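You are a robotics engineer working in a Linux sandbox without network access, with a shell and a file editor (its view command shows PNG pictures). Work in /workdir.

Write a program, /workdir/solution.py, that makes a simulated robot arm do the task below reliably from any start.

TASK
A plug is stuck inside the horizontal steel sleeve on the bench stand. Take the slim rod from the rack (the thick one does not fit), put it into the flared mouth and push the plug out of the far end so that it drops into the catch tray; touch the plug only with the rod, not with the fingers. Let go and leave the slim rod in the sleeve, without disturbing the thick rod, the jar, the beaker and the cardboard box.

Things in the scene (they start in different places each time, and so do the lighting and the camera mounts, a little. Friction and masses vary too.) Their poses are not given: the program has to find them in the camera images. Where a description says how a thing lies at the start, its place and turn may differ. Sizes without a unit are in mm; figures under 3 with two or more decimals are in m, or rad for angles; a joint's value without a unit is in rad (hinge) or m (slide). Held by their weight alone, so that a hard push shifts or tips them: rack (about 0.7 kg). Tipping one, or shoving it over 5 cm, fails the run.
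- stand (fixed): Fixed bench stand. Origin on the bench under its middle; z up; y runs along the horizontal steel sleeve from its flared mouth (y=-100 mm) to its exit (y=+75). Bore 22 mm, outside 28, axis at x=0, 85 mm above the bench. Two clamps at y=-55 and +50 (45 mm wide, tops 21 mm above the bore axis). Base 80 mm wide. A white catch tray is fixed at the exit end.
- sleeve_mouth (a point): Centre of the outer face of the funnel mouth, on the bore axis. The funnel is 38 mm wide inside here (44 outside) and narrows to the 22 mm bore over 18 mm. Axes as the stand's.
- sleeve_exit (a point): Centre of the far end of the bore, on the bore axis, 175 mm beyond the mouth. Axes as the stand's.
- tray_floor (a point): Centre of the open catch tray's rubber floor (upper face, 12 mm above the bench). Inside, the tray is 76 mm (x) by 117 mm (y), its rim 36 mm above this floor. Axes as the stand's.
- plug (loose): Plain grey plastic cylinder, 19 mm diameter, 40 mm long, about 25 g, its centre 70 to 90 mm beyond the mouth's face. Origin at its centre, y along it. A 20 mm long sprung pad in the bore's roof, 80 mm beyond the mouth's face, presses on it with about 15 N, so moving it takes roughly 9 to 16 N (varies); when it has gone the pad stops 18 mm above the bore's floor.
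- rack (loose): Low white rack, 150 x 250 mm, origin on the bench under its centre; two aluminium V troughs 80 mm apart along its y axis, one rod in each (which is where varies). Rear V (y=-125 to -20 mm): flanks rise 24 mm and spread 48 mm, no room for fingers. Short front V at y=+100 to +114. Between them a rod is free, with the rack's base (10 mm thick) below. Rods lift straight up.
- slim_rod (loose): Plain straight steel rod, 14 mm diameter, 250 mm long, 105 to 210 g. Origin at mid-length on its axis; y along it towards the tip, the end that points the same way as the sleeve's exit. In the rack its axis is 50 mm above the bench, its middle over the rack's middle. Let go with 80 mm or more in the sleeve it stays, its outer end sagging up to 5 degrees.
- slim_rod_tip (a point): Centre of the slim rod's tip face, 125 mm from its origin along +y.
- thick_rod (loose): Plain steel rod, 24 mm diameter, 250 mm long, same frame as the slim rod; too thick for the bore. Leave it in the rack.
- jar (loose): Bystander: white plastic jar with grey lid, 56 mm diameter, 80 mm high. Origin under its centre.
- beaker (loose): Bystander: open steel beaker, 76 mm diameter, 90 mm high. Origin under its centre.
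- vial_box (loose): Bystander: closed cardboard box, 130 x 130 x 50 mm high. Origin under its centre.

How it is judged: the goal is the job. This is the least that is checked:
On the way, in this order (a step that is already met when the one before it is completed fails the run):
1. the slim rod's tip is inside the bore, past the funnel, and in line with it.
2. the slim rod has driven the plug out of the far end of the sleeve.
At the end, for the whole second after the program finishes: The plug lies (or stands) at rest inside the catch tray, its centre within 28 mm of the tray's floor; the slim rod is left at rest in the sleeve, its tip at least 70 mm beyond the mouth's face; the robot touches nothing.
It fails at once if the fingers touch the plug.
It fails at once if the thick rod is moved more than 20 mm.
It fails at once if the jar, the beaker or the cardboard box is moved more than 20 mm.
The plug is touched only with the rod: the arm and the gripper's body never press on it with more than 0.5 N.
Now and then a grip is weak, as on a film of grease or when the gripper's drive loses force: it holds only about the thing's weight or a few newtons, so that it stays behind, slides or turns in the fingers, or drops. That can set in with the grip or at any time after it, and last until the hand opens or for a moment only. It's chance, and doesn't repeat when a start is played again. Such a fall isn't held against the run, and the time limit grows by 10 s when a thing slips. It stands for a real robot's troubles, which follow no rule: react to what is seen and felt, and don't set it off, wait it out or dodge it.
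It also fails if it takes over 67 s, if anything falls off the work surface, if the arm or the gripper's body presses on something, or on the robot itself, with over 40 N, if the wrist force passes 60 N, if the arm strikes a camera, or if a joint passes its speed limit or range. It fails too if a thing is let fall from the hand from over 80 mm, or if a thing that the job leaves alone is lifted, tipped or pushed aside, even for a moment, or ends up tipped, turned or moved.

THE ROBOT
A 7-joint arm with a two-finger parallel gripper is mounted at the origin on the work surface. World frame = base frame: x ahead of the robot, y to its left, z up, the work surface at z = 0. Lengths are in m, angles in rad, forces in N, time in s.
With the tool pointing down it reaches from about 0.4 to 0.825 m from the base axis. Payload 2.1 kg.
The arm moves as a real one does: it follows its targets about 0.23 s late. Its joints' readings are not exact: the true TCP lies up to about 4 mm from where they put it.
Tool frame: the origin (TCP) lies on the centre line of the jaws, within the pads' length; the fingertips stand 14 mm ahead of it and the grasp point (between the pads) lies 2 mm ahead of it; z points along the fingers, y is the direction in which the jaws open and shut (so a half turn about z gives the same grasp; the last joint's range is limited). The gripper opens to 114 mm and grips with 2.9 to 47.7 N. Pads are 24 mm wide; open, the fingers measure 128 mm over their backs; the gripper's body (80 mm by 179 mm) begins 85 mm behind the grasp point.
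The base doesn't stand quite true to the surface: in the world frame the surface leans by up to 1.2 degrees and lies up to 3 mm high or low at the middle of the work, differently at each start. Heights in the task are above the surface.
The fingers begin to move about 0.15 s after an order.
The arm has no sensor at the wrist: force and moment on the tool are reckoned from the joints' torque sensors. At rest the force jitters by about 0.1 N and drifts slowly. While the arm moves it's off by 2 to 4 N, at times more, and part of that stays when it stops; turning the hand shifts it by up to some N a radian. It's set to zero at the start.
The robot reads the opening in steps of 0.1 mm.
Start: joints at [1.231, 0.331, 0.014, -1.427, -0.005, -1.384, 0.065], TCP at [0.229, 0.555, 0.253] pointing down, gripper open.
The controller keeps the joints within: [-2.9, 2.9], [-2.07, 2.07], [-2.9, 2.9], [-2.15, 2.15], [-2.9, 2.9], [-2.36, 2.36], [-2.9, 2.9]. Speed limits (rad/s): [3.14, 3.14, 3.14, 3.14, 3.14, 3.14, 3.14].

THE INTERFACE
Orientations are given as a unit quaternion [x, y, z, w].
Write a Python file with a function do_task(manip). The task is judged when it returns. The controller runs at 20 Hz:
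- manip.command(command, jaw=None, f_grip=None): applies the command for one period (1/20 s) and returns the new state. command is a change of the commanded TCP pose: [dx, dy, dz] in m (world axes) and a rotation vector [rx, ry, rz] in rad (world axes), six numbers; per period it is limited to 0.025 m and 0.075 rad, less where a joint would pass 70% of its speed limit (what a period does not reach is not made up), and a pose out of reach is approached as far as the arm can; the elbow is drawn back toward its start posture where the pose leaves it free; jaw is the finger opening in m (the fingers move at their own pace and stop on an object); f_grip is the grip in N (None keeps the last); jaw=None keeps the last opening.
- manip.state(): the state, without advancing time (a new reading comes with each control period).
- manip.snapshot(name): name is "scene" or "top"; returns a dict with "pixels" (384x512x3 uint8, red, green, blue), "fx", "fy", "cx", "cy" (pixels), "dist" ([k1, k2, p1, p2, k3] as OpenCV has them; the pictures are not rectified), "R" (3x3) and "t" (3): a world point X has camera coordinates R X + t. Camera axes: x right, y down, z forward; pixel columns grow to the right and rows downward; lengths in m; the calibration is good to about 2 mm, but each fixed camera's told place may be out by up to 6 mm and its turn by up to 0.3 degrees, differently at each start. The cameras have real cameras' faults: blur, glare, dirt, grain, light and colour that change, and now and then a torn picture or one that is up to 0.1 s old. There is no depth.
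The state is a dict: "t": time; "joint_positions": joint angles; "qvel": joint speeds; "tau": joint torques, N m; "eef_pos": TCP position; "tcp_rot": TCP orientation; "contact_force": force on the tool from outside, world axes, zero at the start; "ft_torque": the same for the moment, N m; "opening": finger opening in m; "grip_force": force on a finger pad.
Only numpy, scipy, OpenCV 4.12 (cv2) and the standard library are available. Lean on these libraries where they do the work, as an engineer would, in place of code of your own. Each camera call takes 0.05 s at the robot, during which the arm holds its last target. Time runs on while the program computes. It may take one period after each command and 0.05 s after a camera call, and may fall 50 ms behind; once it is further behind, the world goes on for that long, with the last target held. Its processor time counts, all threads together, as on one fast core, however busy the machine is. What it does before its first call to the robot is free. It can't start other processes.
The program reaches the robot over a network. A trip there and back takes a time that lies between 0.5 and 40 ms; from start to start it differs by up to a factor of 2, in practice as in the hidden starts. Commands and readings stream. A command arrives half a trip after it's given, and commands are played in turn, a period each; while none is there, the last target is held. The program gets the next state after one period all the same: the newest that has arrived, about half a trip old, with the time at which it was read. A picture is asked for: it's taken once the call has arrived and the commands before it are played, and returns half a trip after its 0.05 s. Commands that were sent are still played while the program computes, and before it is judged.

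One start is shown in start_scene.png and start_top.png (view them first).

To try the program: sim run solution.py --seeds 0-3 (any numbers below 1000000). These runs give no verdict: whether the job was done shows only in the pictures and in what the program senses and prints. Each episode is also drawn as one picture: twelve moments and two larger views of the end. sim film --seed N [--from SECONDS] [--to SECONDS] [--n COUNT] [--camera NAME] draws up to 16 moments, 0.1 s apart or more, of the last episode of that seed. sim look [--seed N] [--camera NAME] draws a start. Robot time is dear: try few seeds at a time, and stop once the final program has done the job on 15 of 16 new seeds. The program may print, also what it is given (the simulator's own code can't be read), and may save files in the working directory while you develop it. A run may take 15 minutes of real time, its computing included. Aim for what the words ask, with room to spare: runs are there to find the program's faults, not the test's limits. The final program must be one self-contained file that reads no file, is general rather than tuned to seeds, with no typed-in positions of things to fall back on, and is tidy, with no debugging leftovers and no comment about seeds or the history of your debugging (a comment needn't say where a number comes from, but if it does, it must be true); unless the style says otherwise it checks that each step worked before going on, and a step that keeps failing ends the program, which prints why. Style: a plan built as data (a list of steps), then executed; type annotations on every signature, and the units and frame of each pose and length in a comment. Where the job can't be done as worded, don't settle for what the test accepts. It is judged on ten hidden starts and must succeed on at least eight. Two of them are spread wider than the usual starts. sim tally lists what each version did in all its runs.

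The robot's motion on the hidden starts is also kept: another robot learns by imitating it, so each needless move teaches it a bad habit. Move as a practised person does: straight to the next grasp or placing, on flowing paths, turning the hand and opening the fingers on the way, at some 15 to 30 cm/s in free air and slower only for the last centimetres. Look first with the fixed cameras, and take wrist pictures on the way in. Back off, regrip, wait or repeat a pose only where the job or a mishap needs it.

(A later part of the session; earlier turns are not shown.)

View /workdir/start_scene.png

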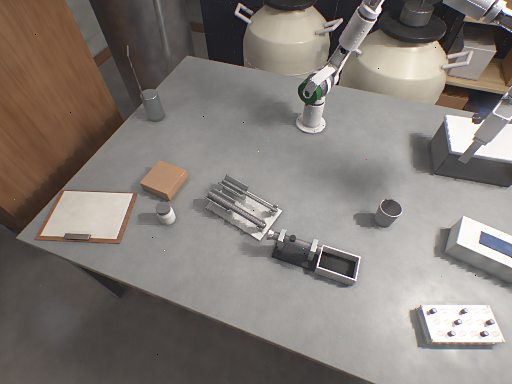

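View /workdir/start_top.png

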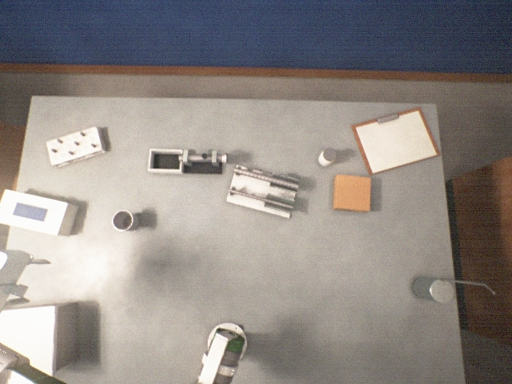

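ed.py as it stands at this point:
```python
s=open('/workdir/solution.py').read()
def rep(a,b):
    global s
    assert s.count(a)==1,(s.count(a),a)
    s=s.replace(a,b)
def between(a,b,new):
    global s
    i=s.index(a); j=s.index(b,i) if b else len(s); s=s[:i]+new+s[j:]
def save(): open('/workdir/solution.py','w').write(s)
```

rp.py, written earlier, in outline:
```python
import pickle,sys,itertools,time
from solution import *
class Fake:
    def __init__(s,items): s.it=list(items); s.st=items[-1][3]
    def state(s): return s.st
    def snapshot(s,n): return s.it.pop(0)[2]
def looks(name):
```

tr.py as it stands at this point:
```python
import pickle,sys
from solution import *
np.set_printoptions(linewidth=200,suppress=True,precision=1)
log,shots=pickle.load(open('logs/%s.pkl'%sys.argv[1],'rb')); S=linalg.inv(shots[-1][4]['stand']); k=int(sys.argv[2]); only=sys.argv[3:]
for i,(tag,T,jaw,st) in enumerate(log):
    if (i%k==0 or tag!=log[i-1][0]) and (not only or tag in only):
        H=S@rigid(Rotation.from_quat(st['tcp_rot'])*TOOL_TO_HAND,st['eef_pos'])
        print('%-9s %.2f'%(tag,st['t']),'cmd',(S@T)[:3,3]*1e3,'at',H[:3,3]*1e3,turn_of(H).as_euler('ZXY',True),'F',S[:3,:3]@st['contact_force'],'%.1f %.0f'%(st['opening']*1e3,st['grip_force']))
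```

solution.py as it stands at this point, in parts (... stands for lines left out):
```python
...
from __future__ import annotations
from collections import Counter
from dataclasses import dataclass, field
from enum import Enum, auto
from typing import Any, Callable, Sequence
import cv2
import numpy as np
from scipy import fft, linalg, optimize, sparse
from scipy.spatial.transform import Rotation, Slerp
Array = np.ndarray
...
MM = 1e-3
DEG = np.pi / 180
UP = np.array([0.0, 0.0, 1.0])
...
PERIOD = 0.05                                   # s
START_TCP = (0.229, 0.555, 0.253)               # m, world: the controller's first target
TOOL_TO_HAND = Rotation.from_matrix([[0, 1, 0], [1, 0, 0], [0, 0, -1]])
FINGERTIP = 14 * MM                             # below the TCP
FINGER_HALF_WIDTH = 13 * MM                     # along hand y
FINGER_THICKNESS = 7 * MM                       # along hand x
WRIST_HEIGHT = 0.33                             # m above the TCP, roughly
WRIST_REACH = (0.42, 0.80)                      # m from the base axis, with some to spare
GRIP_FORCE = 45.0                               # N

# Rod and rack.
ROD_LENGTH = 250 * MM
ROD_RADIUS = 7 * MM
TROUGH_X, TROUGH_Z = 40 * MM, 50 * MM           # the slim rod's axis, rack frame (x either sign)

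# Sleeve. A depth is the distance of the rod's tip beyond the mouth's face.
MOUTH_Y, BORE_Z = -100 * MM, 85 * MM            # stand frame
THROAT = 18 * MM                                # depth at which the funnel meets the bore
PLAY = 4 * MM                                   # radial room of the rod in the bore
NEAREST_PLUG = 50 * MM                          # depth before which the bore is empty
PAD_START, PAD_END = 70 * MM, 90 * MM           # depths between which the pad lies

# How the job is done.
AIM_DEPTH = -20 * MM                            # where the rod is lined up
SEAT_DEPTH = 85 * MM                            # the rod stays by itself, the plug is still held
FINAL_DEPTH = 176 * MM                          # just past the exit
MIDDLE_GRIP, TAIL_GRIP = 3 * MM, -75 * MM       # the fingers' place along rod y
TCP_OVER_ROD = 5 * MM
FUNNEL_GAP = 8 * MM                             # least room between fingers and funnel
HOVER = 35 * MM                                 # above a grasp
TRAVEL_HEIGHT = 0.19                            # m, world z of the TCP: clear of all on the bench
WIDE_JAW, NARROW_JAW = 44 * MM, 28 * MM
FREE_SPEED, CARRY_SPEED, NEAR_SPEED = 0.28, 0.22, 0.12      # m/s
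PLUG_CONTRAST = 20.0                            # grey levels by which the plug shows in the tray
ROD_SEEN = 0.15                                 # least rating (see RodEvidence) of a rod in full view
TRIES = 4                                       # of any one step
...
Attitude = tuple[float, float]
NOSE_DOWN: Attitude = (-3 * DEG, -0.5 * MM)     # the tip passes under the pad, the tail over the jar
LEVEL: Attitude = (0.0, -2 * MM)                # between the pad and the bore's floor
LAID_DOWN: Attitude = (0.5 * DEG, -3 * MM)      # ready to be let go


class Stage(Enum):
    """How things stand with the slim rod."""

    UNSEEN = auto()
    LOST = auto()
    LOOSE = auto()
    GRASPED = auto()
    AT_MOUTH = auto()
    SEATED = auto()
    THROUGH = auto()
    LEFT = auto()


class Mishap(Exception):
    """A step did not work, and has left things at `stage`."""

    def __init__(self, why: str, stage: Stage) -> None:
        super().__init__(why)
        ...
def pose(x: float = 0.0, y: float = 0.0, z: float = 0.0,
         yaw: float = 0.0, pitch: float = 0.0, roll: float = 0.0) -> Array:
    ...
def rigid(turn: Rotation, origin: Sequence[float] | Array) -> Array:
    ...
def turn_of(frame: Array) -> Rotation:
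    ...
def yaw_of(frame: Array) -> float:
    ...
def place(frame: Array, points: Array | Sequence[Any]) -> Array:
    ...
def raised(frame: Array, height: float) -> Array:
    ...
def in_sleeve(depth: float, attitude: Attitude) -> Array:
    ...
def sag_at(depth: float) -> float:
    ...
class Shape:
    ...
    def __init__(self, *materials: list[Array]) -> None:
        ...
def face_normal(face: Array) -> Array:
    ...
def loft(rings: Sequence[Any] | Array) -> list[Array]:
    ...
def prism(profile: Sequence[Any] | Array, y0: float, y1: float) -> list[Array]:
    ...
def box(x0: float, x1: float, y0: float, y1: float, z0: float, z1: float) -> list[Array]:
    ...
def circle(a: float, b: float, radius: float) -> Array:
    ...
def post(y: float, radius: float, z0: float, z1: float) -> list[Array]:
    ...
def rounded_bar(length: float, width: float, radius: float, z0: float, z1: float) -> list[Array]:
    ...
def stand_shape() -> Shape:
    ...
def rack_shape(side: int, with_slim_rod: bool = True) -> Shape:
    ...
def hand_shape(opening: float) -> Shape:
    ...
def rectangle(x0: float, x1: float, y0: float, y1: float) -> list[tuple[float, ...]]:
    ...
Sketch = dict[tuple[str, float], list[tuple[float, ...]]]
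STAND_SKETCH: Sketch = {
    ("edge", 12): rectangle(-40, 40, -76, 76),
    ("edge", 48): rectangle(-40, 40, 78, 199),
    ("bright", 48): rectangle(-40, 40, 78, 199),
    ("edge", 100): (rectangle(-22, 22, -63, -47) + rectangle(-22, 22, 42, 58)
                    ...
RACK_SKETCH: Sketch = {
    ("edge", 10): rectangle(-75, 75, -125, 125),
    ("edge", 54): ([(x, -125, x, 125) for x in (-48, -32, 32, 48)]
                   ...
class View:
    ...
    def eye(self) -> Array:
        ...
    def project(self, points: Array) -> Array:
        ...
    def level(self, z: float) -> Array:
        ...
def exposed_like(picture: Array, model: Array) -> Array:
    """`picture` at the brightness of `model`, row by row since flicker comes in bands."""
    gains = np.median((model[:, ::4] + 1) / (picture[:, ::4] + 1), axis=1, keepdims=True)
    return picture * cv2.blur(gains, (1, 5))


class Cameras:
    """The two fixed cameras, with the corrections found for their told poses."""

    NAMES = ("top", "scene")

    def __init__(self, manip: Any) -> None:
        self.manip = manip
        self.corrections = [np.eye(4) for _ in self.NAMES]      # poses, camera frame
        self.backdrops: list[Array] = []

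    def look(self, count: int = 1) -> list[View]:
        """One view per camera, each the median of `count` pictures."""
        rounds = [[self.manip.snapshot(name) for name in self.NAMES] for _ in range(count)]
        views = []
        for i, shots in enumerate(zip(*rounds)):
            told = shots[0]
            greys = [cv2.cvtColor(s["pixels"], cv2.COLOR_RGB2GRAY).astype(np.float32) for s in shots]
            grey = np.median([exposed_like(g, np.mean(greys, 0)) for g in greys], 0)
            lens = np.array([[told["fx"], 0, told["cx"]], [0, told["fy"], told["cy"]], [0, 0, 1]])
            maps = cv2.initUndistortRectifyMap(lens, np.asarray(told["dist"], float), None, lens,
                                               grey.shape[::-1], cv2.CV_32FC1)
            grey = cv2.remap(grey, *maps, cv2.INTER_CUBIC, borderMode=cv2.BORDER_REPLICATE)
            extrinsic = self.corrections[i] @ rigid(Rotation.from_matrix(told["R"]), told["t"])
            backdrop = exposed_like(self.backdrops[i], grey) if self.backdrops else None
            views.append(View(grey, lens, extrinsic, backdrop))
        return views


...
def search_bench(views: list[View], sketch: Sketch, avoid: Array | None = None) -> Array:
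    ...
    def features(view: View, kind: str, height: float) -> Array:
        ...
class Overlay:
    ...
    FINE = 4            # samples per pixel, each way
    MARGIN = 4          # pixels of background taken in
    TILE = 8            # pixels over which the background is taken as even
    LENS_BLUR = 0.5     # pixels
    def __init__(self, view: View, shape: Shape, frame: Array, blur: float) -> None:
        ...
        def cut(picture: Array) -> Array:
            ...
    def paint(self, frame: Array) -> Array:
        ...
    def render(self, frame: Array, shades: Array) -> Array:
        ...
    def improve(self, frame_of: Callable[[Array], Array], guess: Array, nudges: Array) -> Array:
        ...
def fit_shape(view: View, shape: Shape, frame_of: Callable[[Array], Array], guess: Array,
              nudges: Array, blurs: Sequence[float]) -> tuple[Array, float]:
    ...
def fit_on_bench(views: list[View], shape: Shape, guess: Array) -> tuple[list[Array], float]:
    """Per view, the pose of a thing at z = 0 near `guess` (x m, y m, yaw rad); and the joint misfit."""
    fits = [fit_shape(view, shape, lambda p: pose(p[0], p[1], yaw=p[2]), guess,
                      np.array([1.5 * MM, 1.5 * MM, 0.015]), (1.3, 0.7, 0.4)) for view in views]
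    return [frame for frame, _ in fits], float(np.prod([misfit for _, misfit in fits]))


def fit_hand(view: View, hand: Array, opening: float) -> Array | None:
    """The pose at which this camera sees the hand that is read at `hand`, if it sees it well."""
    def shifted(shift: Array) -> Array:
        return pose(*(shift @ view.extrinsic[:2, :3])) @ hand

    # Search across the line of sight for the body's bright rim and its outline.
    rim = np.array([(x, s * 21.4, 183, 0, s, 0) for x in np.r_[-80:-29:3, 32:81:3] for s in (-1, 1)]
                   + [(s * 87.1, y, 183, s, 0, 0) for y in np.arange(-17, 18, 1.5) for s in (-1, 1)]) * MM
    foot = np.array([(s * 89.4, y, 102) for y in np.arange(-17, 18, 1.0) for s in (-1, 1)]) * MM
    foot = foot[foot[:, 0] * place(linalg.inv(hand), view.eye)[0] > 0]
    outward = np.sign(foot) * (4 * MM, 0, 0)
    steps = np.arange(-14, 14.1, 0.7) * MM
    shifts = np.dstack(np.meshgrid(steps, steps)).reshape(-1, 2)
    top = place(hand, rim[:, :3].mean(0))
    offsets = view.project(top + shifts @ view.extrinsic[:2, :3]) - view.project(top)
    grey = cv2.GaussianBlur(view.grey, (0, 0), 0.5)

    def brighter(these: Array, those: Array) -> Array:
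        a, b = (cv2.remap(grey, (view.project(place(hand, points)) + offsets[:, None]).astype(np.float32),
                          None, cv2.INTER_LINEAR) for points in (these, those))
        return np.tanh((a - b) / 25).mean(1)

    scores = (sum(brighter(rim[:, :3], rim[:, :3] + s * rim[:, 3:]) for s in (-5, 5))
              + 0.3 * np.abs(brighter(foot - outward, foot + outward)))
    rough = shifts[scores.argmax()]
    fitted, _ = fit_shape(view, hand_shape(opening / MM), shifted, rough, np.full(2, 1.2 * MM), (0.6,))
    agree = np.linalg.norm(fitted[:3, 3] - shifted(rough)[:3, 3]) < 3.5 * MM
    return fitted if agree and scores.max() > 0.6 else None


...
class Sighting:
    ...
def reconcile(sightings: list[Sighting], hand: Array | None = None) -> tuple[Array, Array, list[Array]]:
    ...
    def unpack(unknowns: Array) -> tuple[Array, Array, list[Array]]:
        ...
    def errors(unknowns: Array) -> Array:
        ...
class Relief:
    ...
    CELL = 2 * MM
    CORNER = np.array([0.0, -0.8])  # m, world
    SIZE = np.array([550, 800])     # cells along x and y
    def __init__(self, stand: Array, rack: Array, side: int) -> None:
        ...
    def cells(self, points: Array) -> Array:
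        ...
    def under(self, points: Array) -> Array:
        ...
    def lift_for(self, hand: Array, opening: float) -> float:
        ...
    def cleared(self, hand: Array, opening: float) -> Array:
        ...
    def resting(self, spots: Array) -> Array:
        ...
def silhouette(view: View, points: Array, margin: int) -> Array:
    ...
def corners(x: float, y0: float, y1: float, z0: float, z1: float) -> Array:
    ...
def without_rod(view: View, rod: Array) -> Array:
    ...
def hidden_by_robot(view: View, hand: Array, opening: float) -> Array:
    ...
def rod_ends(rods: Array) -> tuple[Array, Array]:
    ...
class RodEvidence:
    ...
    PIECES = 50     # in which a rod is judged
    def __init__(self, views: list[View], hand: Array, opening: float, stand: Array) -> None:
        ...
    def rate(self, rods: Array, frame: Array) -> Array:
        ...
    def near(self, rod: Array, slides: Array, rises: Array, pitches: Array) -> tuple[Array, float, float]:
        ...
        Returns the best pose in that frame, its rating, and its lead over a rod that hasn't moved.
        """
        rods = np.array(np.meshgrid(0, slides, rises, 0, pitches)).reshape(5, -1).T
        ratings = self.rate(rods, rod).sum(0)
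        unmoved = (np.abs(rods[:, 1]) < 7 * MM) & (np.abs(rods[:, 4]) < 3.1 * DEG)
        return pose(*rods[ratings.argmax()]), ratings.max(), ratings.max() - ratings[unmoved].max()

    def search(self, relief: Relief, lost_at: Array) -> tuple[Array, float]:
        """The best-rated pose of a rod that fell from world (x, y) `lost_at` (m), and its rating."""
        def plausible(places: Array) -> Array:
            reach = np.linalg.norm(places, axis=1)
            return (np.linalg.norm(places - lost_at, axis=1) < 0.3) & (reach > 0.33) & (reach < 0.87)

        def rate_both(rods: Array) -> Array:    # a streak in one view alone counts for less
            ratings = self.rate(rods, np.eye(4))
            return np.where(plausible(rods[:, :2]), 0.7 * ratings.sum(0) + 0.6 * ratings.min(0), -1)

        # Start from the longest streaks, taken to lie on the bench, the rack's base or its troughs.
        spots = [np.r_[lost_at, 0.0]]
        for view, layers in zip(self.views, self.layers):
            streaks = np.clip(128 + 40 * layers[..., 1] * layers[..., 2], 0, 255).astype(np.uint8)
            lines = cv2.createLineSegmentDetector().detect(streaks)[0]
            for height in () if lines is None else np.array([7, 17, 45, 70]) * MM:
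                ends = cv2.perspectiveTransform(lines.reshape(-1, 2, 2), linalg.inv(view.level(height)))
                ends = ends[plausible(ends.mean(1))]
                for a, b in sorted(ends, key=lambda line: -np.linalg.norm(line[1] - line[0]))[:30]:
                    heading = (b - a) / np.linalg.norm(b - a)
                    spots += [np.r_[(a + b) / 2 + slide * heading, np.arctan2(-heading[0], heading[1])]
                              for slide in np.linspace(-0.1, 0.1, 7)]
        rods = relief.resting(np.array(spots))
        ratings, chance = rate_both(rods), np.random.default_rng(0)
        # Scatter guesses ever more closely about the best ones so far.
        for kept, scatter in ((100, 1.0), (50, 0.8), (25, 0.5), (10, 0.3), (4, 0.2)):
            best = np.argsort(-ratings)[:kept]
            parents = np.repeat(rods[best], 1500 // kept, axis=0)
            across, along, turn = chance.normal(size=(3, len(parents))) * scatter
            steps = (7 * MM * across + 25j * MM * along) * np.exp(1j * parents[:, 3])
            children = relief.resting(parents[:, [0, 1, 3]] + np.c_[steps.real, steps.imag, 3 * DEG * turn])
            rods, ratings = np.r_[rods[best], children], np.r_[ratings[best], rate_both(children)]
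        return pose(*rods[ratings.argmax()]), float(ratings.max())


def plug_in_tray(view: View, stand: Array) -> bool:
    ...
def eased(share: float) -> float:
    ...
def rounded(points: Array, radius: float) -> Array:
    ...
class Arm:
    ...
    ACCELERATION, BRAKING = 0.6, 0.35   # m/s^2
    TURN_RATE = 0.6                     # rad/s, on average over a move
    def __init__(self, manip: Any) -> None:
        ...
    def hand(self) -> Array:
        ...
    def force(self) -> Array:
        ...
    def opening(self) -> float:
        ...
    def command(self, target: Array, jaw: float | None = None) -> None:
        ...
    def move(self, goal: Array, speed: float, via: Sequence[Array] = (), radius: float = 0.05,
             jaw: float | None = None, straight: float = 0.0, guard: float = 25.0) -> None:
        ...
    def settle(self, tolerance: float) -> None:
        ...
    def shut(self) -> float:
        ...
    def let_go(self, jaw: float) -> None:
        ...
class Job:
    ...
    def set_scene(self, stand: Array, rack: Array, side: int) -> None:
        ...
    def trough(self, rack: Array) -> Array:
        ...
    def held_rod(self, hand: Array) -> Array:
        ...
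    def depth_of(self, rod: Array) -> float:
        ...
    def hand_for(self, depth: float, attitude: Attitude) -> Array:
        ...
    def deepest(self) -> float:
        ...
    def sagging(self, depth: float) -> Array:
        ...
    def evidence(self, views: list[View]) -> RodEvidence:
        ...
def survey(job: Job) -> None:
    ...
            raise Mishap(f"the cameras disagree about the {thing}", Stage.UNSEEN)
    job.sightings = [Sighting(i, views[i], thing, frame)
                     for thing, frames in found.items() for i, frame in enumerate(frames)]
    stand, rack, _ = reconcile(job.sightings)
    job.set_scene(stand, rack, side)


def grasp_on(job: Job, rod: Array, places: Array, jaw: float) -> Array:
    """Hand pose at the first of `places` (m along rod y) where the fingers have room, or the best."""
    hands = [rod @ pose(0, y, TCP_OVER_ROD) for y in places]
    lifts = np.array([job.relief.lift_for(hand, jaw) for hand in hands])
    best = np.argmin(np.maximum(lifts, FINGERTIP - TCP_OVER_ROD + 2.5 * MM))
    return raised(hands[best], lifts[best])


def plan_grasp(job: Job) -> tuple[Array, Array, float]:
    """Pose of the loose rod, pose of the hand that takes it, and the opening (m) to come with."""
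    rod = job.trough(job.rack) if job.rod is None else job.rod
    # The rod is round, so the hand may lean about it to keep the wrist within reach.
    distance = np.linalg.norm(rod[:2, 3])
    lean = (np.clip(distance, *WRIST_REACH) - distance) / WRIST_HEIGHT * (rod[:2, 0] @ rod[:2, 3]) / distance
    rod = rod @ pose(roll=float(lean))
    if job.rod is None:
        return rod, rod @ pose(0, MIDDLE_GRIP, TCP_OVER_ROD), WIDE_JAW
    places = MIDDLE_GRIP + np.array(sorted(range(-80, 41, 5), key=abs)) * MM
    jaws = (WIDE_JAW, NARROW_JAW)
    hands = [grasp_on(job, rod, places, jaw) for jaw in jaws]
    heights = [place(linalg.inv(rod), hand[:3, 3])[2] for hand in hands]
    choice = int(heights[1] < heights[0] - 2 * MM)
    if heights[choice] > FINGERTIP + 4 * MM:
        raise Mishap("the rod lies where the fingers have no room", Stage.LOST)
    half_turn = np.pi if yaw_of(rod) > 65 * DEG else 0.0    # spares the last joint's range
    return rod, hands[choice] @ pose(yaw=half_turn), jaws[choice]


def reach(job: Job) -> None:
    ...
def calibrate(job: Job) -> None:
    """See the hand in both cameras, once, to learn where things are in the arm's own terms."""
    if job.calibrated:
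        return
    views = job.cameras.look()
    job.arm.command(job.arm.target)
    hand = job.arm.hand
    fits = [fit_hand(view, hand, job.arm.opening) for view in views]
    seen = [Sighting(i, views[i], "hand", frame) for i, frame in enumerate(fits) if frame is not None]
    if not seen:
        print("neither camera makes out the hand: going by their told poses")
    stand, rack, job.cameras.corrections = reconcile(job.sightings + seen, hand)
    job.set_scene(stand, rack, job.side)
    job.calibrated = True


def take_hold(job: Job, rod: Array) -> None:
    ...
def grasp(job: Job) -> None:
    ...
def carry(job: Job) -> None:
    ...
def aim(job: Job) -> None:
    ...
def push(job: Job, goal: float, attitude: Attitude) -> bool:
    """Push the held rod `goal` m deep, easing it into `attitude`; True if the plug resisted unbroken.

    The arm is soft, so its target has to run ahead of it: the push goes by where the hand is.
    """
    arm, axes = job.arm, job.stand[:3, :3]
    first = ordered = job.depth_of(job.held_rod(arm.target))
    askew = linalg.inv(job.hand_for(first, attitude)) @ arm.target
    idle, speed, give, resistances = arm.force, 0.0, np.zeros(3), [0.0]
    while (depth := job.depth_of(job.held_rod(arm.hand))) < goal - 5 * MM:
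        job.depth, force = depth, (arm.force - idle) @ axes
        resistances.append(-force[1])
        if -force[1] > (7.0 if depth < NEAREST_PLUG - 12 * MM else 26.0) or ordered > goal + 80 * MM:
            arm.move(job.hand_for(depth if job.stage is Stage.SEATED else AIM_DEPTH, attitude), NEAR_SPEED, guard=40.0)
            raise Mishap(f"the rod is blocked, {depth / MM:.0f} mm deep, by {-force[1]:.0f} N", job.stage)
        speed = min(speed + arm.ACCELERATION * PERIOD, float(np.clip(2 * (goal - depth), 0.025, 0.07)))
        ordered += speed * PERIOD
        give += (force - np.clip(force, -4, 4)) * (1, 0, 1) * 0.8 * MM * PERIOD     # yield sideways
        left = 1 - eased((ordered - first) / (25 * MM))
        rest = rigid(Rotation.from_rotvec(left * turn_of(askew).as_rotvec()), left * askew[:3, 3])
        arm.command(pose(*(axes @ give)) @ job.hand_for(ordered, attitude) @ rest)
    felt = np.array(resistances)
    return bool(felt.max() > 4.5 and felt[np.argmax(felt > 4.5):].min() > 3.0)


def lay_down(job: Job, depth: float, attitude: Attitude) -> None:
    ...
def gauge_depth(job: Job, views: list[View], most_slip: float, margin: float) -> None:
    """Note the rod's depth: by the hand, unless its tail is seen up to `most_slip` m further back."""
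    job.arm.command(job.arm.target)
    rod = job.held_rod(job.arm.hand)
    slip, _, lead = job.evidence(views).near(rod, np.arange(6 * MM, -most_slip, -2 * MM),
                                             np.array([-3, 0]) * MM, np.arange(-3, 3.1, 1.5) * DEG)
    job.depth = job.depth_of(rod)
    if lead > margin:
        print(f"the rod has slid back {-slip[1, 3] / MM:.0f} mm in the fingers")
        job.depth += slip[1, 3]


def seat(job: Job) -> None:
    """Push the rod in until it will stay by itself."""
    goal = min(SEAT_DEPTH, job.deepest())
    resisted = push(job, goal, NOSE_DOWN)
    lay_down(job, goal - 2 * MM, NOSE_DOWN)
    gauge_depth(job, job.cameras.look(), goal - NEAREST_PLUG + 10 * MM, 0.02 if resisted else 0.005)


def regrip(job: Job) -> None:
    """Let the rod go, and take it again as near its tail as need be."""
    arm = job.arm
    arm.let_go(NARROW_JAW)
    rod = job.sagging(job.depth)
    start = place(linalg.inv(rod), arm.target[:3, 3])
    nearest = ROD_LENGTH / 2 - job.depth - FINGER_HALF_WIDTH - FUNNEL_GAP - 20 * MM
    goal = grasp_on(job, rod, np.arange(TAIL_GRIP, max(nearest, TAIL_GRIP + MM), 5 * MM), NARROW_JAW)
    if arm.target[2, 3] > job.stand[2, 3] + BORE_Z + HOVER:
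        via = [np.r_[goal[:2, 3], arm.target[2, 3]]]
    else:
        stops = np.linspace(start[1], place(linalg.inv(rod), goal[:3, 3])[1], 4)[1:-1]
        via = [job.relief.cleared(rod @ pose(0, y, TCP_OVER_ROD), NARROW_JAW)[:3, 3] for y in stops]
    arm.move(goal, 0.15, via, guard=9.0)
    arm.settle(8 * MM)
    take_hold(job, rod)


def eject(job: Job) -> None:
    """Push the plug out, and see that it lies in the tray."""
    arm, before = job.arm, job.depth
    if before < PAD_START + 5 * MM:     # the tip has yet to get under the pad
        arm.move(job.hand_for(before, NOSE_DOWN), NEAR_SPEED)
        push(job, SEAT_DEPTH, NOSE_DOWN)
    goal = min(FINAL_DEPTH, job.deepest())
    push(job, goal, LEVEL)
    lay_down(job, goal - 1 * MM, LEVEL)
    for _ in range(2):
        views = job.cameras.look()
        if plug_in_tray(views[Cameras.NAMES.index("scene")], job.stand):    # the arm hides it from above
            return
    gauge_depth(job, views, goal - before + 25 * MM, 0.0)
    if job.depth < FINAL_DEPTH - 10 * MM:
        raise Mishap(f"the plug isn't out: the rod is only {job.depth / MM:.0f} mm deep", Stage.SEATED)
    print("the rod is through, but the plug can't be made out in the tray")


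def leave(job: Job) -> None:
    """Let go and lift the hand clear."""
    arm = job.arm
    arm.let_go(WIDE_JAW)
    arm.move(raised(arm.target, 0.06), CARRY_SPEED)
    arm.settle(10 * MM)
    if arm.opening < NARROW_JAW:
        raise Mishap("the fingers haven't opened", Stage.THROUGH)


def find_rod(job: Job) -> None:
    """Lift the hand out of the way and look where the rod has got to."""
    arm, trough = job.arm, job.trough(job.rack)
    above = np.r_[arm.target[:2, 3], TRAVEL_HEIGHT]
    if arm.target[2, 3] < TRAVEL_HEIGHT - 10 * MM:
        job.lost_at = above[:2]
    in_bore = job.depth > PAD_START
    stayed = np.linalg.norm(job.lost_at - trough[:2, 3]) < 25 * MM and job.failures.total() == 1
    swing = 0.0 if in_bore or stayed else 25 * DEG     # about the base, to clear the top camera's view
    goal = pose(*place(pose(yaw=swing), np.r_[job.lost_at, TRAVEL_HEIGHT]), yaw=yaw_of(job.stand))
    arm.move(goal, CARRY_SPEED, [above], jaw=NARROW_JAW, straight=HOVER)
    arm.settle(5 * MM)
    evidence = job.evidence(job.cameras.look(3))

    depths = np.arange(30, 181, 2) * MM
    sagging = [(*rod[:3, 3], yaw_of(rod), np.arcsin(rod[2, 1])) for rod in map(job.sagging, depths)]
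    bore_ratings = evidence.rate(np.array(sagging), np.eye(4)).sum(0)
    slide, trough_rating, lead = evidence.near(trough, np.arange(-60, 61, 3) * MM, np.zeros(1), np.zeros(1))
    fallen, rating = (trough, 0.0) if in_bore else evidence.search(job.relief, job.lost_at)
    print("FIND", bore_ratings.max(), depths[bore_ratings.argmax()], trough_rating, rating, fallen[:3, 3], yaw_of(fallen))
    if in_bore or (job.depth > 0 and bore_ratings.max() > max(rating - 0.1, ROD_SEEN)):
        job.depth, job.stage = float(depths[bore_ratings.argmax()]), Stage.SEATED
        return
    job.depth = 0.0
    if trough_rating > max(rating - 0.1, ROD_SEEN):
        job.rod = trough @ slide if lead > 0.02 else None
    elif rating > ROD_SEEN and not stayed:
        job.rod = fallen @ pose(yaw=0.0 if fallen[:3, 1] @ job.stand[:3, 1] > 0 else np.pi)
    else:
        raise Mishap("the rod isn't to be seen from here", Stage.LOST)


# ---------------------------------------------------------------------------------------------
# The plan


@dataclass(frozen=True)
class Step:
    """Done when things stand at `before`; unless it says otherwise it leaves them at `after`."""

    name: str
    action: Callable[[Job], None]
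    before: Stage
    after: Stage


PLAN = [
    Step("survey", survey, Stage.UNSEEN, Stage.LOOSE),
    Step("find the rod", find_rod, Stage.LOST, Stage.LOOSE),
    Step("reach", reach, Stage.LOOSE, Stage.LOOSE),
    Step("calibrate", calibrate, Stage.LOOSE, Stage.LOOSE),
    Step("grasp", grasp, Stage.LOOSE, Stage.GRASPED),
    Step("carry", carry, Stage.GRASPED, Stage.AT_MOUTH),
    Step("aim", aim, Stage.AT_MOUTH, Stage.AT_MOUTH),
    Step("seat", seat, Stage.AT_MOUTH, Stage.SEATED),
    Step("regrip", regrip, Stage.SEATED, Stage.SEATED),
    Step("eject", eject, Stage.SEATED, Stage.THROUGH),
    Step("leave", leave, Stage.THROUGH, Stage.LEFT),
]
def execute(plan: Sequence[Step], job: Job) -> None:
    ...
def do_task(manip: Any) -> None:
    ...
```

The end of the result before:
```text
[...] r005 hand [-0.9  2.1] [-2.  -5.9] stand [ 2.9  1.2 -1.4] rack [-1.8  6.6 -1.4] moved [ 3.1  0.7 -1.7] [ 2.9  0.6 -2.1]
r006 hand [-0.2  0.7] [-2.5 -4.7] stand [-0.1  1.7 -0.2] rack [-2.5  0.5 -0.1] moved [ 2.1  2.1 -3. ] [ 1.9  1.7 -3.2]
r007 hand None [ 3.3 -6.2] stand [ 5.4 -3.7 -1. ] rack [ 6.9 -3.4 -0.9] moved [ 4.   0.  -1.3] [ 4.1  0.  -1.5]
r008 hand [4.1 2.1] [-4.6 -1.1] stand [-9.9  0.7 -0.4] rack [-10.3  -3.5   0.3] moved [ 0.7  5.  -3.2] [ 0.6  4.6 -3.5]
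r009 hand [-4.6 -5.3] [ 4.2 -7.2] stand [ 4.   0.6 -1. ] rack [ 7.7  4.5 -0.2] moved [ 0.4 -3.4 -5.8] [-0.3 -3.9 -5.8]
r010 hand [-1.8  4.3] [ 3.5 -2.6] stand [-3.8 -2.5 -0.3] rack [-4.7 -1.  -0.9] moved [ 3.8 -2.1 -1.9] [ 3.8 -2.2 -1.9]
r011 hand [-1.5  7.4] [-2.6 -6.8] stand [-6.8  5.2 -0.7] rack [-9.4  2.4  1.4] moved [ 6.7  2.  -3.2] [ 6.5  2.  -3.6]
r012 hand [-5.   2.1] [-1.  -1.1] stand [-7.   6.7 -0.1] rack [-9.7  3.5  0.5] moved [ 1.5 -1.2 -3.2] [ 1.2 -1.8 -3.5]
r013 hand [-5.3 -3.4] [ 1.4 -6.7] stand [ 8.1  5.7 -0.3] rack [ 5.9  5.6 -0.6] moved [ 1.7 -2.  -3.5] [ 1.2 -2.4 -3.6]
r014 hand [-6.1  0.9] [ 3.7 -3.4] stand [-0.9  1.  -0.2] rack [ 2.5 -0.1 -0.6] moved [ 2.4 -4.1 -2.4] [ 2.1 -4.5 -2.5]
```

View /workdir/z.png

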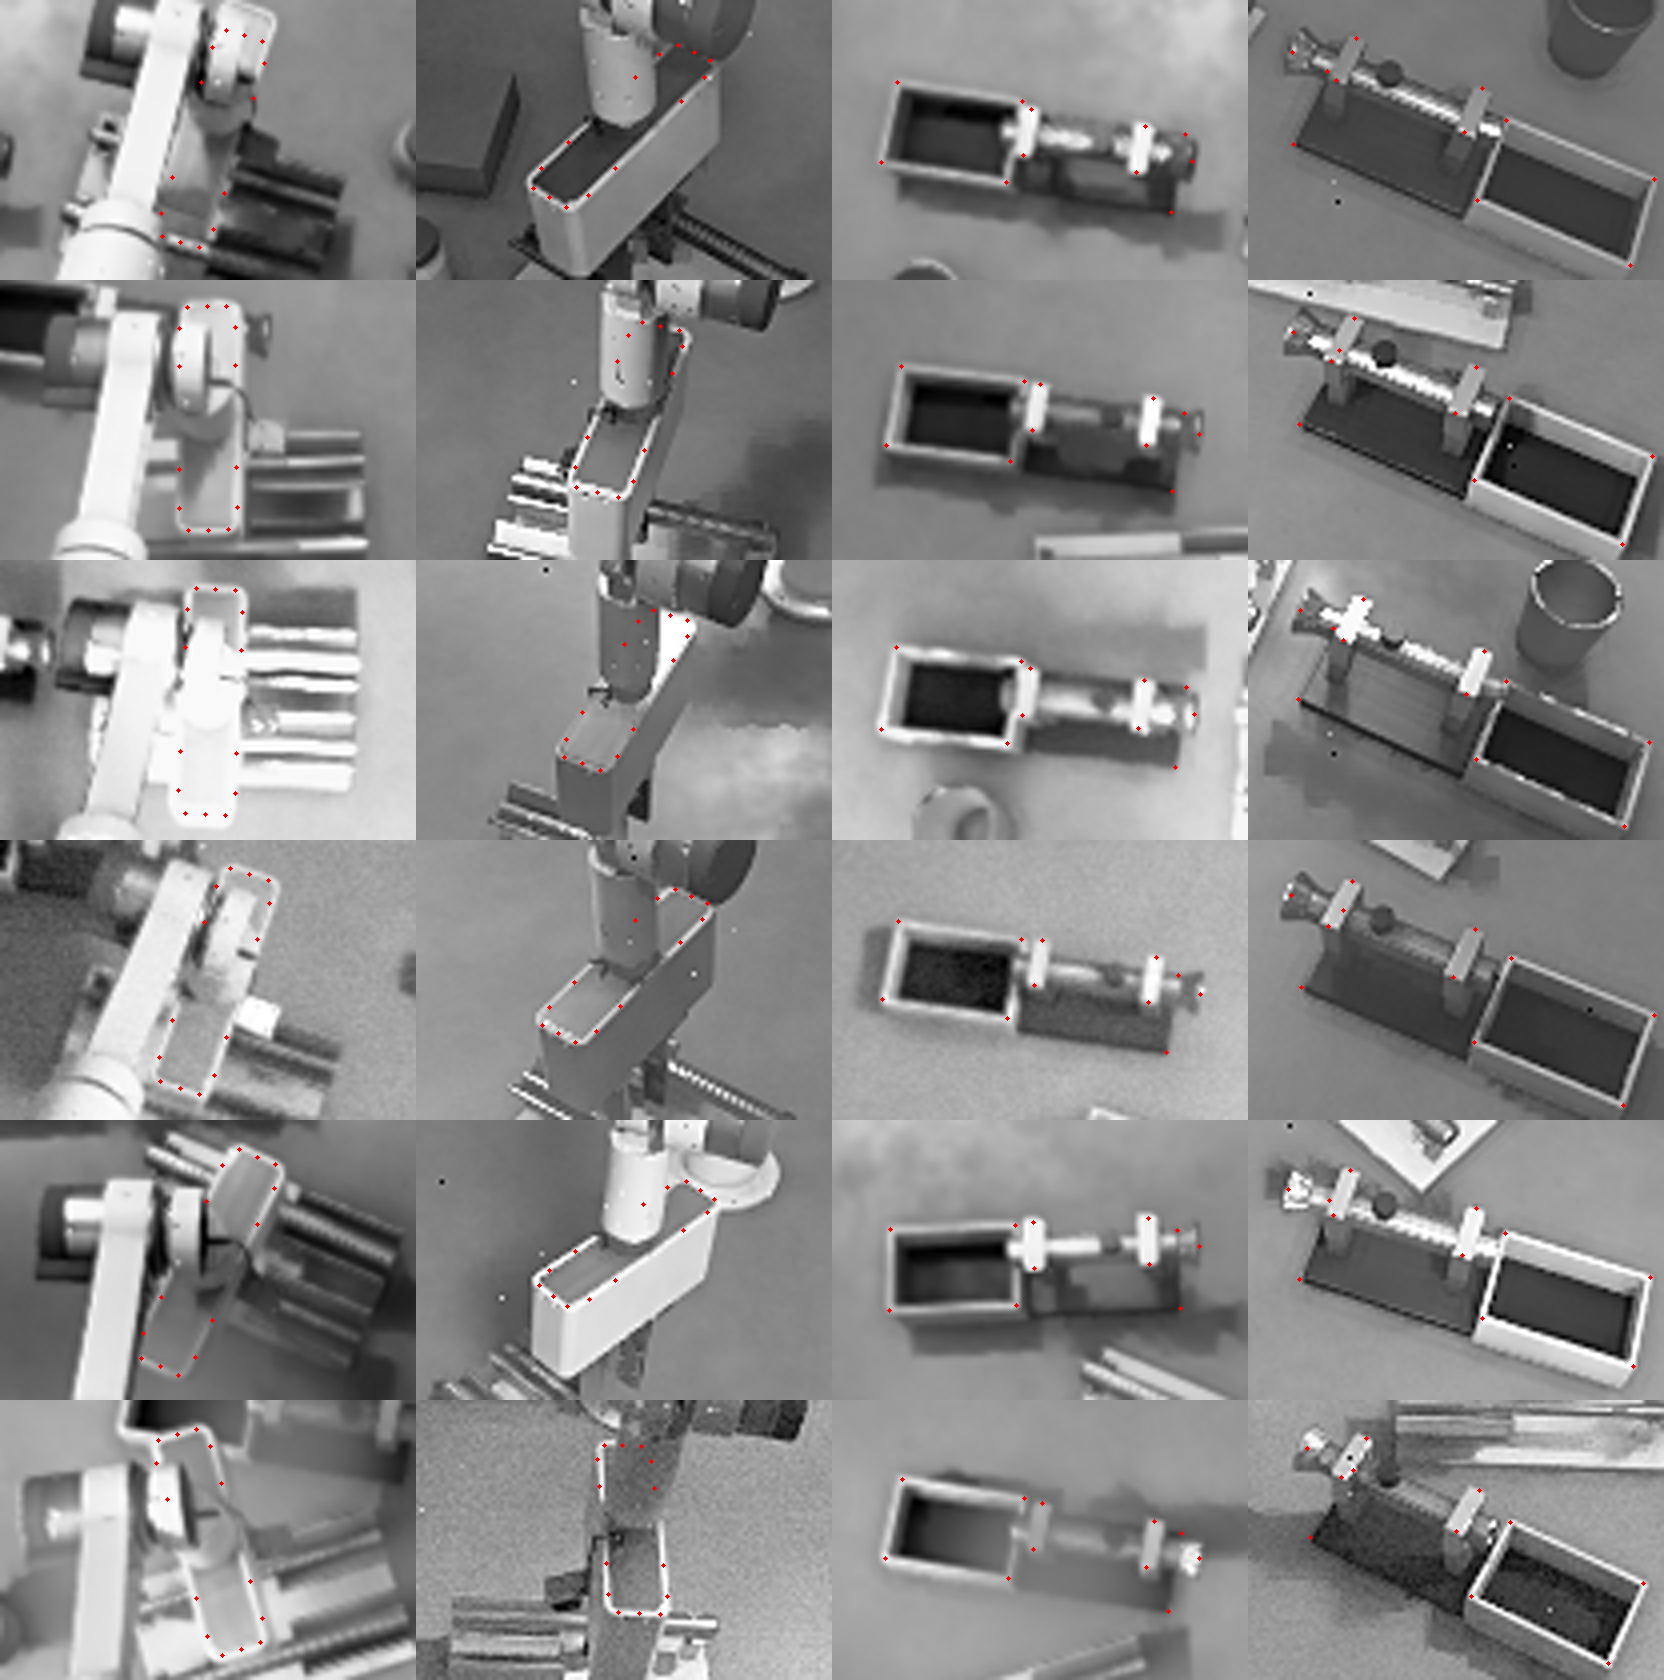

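```bash
cd /workdir; export OMP_NUM_THREADS=1 OPENBLAS_NUM_THREADS=1; python3 tr.py b016 1 | awk '{print}' | python3 -c "
import sys,re,numpy as np
L=sys.stdin.read().splitlines()
F=[np.linalg.norm(np.fromstring(re.search(r'F \[(.*?)\]',l).group(1),sep=' ')) for l in L]; i=int(np.argmax(F)); print(*L[i-30:i+8:2],sep='\n')"
python3 - <<'E'
from ed import *
rep('''def fit_hand(view: View, hand: Array, opening: float) -> Array | None:
    """The pose at which this camera sees the hand that is read at `hand`, if it sees it well."""''','''def fit_hand(view: View, hand: Array, opening: float, doubt: float) -> Array | None:
    """The pose, within about `doubt` m of `hand`, at which the view shows the hand, if it shows it well."""''')
rep("steps = np.arange(-14, 14.1, 0.7) * MM","steps = np.arange(-doubt, doubt, 0.7 * MM)")
rep("rough = shifts[scores.argmax()]","best = np.argmax(scores - 0.2 * (shifts ** 2).sum(1) / doubt ** 2)\n    rough = shifts[best]")
rep("scores.max() > 0.6","scores[best] > 0.5")
between("    fits = [fit_hand(view, hand, job.arm.opening)","    job.set_scene(stand, rack, job.side)\n    job.calibrated","""    sightings, doubt = list(job.sightings), 12 * MM
    stand, rack, corrections = reconcile(sightings)
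    for i in (SCENE, TOP):      # the clearer view first: it narrows the search in the other
        extrinsic = views[i].extrinsic
        expected = linalg.inv(extrinsic) @ corrections[i] @ extrinsic @ hand
        seen = fit_hand(views[i], expected, job.arm.opening, doubt)
        if seen is not None:
            sightings.append(Sighting(i, views[i], "hand", seen))
            stand, rack, corrections = reconcile(sightings, hand)
            doubt = 6 * MM
    if len(sightings) == len(job.sightings):
        print("neither camera makes out the hand: going by their told poses")
    job.cameras.corrections = corrections
""")
rep('''    NAMES = ("top", "scene")

''','')
rep("for _ in self.NAMES]      #","for _ in CAMERAS]      #"); rep("for name in self.NAMES]","for name in CAMERAS]")
rep('views[Cameras.NAMES.index("scene")]','views[SCENE]')
rep("GRIP_FORCE = 45.0                               # N\n","GRIP_FORCE = 45.0                               # N\nCAMERAS, TOP, SCENE = (\"top\", \"scene\"), 0, 1\n")
rep("""    UNSEEN = auto()
    LOST = auto()
    LOOSE = auto()
    GRASPED = auto()
    AT_MOUTH = auto()
    SEATED = auto()
    THROUGH = auto()
    LEFT = auto()
""","""    UNSEEN = auto()     # nothing has been looked at yet
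    LOST = auto()       # it's not in the hand, and its place isn't known
    LOOSE = auto()      # it lies at a known place
    GRASPED = auto()
    AT_MOUTH = auto()
    SHALLOW = auto()    # it's in the sleeve, but not deep enough to stay
    LINED_UP = auto()
    SEATED = auto()     # it's deep enough to stay
    THROUGH = auto()    # it has pushed the plug out
    LEFT = auto()
""")
rep("FINAL_DEPTH = 176","STAY_DEPTH = 76 * MM                            # from here on the pad keeps the tip down\nFINAL_DEPTH = 176")
between("            arm.move(job.hand_for(depth if job.stage","        speed = min(","""            seated = depth > PAD_END
            arm.move(job.hand_for(depth if seated else AIM_DEPTH, attitude), NEAR_SPEED, guard=40.0)
            raise Mishap(f"the rod is blocked by {-force[1]:.0f} N, {depth / MM:.0f} mm deep",
                         Stage.SEATED if seated else Stage.AT_MOUTH)
""")
rep("seated = depth > PAD_END","seated = job.stage is Stage.SEATED")
rep("""        job.depth += slip[1, 3]
""","""        job.depth += slip[1, 3]
        job.hold = pose(y=-slip[1, 3]) @ job.hold
""")
between("def seat(","def leave(",'''def seat(job: Job) -> None:
    """Push the rod in until it will stay by itself."""
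    goal = min(SEAT_DEPTH, job.deepest())
    resisted = push(job, goal, NOSE_DOWN)
    lay_down(job, goal - 2 * MM, NOSE_DOWN)
    gauge_depth(job, job.cameras.look(), goal - NEAREST_PLUG + 6 * MM, 0.025 if resisted else 0.005)
    if job.depth < STAY_DEPTH:
        raise Mishap(f"the rod is only {job.depth / MM:.0f} mm deep", Stage.SHALLOW)


def grip_in_sleeve(job: Job, furthest: float, over_rod: float) -> None:
    """Let go, and grip the sagging rod at `furthest` (m, rod y) or as near that as there is room.

    The TCP comes `over_rod` m above the rod's axis.
    """
    arm = job.arm
    arm.let_go(NARROW_JAW)
    rod = job.sagging(job.depth)
    nearest = ROD_LENGTH / 2 - job.depth - FINGER_HALF_WIDTH - FUNNEL_GAP - 15 * MM
    goal = grasp_on(job, rod, np.arange(furthest, max(nearest, furthest + MM), 5 * MM), over_rod, NARROW_JAW)
    if arm.target[2, 3] > job.stand[2, 3] + BORE_Z + HOVER:     # coming from a look
        via = [np.r_[goal[:2, 3], arm.target[2, 3]]]
    else:
        ends = place(linalg.inv(rod), [arm.target[:3, 3], goal[:3, 3]])[:, 1]
        via = [job.relief.cleared(rod @ pose(0, y, over_rod), NARROW_JAW)[:3, 3] for y in np.linspace(*ends, 4)[1:-1]]
    arm.move(goal, 0.15, via, guard=9.0)
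    arm.settle(8 * MM)
    take_hold(job, rod)


def renew_grip(job: Job) -> None:
    """After a slip, take a fresh grip with which the rod can be seated."""
    arm = job.arm
    if arm.holding:     # dropped this shallow the rod would slide out, so it is lowered until it hangs
        arm.move(job.relief.cleared(job.sagging(job.depth) @ job.hold, NARROW_JAW), NEAR_SPEED / 3, guard=9.0)
        arm.settle(2 * MM)
    grip_in_sleeve(job, MIDDLE_GRIP - 10 * MM, 0.0)
    arm.move(job.hand_for(job.depth, NOSE_DOWN), NEAR_SPEED)


def regrip(job: Job) -> None:
    """Take the seated rod by its tail."""
    grip_in_sleeve(job, TAIL_GRIP, TCP_OVER_ROD)


def eject(job: Job) -> None:
    """Push the plug out, and see that it lies in the tray."""
    before, goal = job.depth, min(FINAL_DEPTH, job.deepest())
    push(job, goal, LEVEL)
    lay_down(job, goal - 1 * MM, LEVEL)
    for _ in range(2):
        views = job.cameras.look()
        if plug_in_tray(views[SCENE], job.stand):   # the arm hides the tray from the top camera
            return
    gauge_depth(job, views, goal - before + 10 * MM, 0.0)
    if job.depth < FINAL_DEPTH - 10 * MM:
        raise Mishap(f"the plug isn't out: the rod is only {job.depth / MM:.0f} mm deep", stage_at(job.depth))
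    print("the rod is through, but the plug can't be made out in the tray")


''')
rep('''def grasp_on(job: Job, rod: Array, places: Array, jaw: float) -> Array:
    """Hand pose at the first of `places` (m along rod y) where the fingers have room, or the best."""
    hands = [rod @ pose(0, y, TCP_OVER_ROD) for y in places]''','''def stage_at(depth: float) -> Stage:
    """The stage of a rod that is `depth` m deep, with the plug not yet out."""
    return Stage.SHALLOW if depth < STAY_DEPTH else Stage.SEATED


def grasp_on(job: Job, rod: Array, places: Array, over_rod: float, jaw: float) -> Array:
    """Hand pose at the first of `places` (m, rod y) where the fingertips get down to the rod's axis.

    The TCP is `over_rod` m above the axis, or more if something is under the fingers.
    """
    hands = [rod @ pose(0, y, over_rod) for y in places]''')
rep("FINGERTIP - TCP_OVER_ROD + 2.5 * MM","FINGERTIP - over_rod + 2.5 * MM")
rep("grasp_on(job, rod, places, jaw) for","grasp_on(job, rod, places, TCP_OVER_ROD, jaw) for")
rep("""        job.depth, job.stage = float(depths[bore_ratings.argmax()]), Stage.SEATED
""","""        job.depth = float(depths[bore_ratings.argmax()])
        job.stage = stage_at(job.depth)
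""")
rep("in_bore = job.depth > PAD_START","in_bore = job.depth > SEAT_DEPTH + 10 * MM")
rep("swing = 0.0 if in_bore or stayed","swing = 0.0 if job.depth > STAY_DEPTH or stayed")
rep("bore_ratings.max() > max(rating - 0.1, ROD_SEEN)","bore_ratings.max() > max(rating / 2, ROD_SEEN / 2)")
rep("evidence.search(job.relief, job.lost_at)","evidence.search(job.relief, job.lost_at, job.rack @ pose(-job.side * TROUGH_X))")
rep('''    def search(self, relief: Relief, lost_at: Array) -> tuple[Array, float]:
        """The best-rated pose of a rod that fell from world (x, y) `lost_at` (m), and its rating."""''','''    def search(self, relief: Relief, lost_at: Array, thick: Array) -> tuple[Array, float]:
        """The best-rated pose of a rod that fell from world (x, y) `lost_at` (m), and its rating.

        Rods right along the thick one, which is at pose `thick`, are ruled out.
        """''')
rep("""            return np.where(plausible(rods[:, :2]), 0.7""","""            apart = np.abs(place(linalg.inv(thick), rod_ends(rods))[..., 0]).max(0) > 18 * MM
            return np.where(plausible(rods[:, :2]) & apart, 0.7""")
rep("""    Step("aim", aim, Stage.AT_MOUTH, Stage.AT_MOUTH),
    Step("seat", seat, Stage.AT_MOUTH, Stage.SEATED),""","""    Step("aim", aim, Stage.AT_MOUTH, Stage.LINED_UP),
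    Step("renew the grip", renew_grip, Stage.SHALLOW, Stage.LINED_UP),
    Step("seat", seat, Stage.LINED_UP, Stage.SEATED),""")
save()
E
cat > vcal2.py <<'E'
from rp import *
from multiprocessing import Pool
import solution
def one(name):
    log,shots=pickle.load(open('logs/%s.pkl'%name,'rb'))
    m=Fake([s for s in shots if s[0]=='survey']); job=Job(Arm(m),Cameras(m)); survey(job); s0=job.stand
    m.it=[s for s in shots if s[0]=='calibrate']; m.st=[l for l in log if l[0]=='calibrate'][0][3]; m.command=lambda *a:m.st
    o=[name]; f0=solution.fit_hand
    def f(v,h,op,d):
        r=f0(v,h,op,d); o.append('None' if r is None else str(v.extrinsic[:2,:3]@(r[:3,3]-h[:3,3])*1e3)); return r
    solution.fit_hand=f; t=time.time(); calibrate(job); solution.fit_hand=f0
    return ' '.join(o)+' moved %s %.2fs'%((job.stand-s0)[:3,3]*1e3,time.time()-t)
with Pool(4) as p: print(*p.map(one,sys.argv[1:]),sep='\n')
E
python3 vcal2.py e021 d023 d018 b016 c022 c000 a015 b017 c020 r00{5..9} r01{0..4}
```

```text
eject     19.95 cmd [   0.  -184.4   88. ] at [  -0.8 -208.    86.1] [-0.5  0.1 -0.1] F [ 0.3 -4.2  2.1] 9.8 42
eject     20.05 cmd [   0.  -177.4   88. ] at [  -0.2 -202.1   88.6] [-0.4 -0.5 -0.2] F [ 0.9 -7.1  2.1] 9.8 42
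eject     20.15 cmd [   0.  -170.4   88. ] at [  -0.2 -196.7   90. ] [-0.5 -0.9 -0.3] F [-0.4 -8.   6.9] 9.8 43
eject     20.25 cmd [   0.  -163.4   88.1] at [  -0.3 -189.1   91.5] [-0.5 -0.9 -0.2] F [-0.5 -6.4  6.3] 9.8 43
eject     20.35 cmd [  -0.  -156.4   88.3] at [  -0.6 -181.4   91.9] [-0.5 -0.9 -0.1] F [ 0.2 -6.9  6.6] 9.8 43
eject     20.45 cmd [   0.  -149.4   88.5] at [  -0.6 -174.5   92.3] [-0.5 -0.9 -0.1] F [-0.3 -6.8  7.1] 9.8 43
eject     20.55 cmd [   0.  -142.4   88.9] at [  -0.7 -167.6   92.7] [-0.6 -0.9 -0.1] F [ 1.1 -6.6  5.7] 9.8 43
eject     20.65 cmd [  -0.  -135.4   89.1] at [  -0.6 -160.7   93.2] [-0.6 -0.9 -0.1] F [-0.5 -6.8  7.5] 9.8 43
eject     20.75 cmd [   0.  -128.4   89.3] at [  -0.5 -154.    93.6] [-0.6 -0.9 -0.1] F [-1.3 -5.3  7.7] 9.8 43
eject     20.85 cmd [   0.  -122.    89.7] at [  -0.4 -147.    94. ] [-0.6 -0.9 -0.2] F [-1.6 -7.4  8.6] 9.8 43
eject     20.95 cmd [  -0.  -117.    90.1] at [  -0.1 -139.9   94.5] [-0.5 -0.9 -0.2] F [-0.4 -5.7  8.6] 9.8 43
eject     21.05 cmd [   0.  -113.5   90.5] at [   0.  -133.4   94.9] [-0.4 -0.8 -0.2] F [-1.3 -5.5  9. ] 9.8 43
eject     21.15 cmd [   0.  -111.    90.9] at [   0.2 -128.    95.3] [-0.4 -0.8 -0.2] F [-1.4 -4.5  8.6] 9.8 43
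eject     21.25 cmd [   0. -125.   88.] at [   0.4 -123.9   95.7] [-0.3 -0.7 -0.2] F [-1.2 -3.7 10.3] 9.8 41
eject     21.35 cmd [   0.  -125.    86.9] at [   0.4 -123.4   95.8] [-0.2 -0.5 -0.2] F [-1.8 -1.6 15.5] 9.4 42
leave     21.55 cmd [   0.  -125.    86.6] at [   0.6 -123.7   96.3] [ 0.1  0.1 -0.2] F [-3.9 -0.4 21.9] 8.4 42
leave     21.65 cmd [   0.  -125.    86.6] at [   1.1 -124.    95.6] [ 0.1  0.1 -0.3] F [-1.7 -1.5 10.8] 11.3 4
leave     21.75 cmd [   0.  -125.    86.6] at [   1.5 -119.6   90.7] [-0.5  0.8 -0.4] F [ 0.7  0.4 -0.9] 22.9 0
leave     21.85 cmd [   0.  -125.    89.5] at [   0.4 -117.1   89. ] [ 0.1  0.8 -0.1] F [-0.8  0.4  0.2] 36.3 0
e021 [ 0.9 -3.2] [-1.7 -2.5] moved [ 1.2 -0.6 -2.5] 0.40s
d023 [-1.6 -3.3] [-1.2 -0.4] moved [ 2.1  1.7 -1.3] 0.40s
d018 [ 2.2 -0.9] [ 0.3 -0.8] moved [ 0.8 -1.4 -0.7] 0.35s
b016 [ 0.3 -2.5] [-1.   0.5] moved [ 2.5  0.1 -0.4] 0.53s
c022 [ 4.6 -6.4] [ 2.1 -1.1] moved [ 5.6 -0.8 -2.1] 0.58s
c000 [-1.1 -6.2] [-1.2 -2.7] moved [ 3.   2.  -3.4] 0.51s
a015 [ 2.6 -5.2] [-0.9 -3.2] moved [ 2.7 -1.  -3.5] 0.44s
b017 [ 3.8 -2. ] [-0.8  1.5] moved [ 3.7 -2.9  0.1] 0.55s
c020 None [2.5 1.4] moved [1.2 2.2 0.4] 0.37s
r005 [ 0.4 -4.6] [-0.5 -0.8] moved [ 3.1  0.8 -1.7] 0.41s
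r006 [-1.9 -5. ] [-2.3 -2. ] moved [ 2.   2.1 -2.8] 0.36s
r007 [ 1.4 -4.4] [-0.4  5.1] moved [ 7.3 -0.6  1.6] 0.54s
r008 [-3.7 -5.2] [ 0.2 -3.2] moved [ 0.8  4.9 -3. ] 0.39s
r009 [ 4.6 -4.1] [-1.5 -6.7] moved [ 0.7 -3.4 -5.4] 0.48s
r010 [ 3.5 -4. ] [-1.  -0.5] moved [ 3.7 -2.1 -1.8] 0.40s
r011 [-0.  -9.2] [-1.4 -1.1] moved [ 6.6  1.8 -3.1] 0.60s
r012 [ 1.8 -4. ] [-1.8 -3.1] moved [ 1.5 -1.2 -3.1] 0.35s
r013 [ 2.7 -4. ] [-1.7 -3.6] moved [ 1.6 -2.  -3.5] 0.49s
r014 [ 3.6 -3. ] [-4.  -1.6] moved [ 2.4 -4.  -2.4] 0.38s
```

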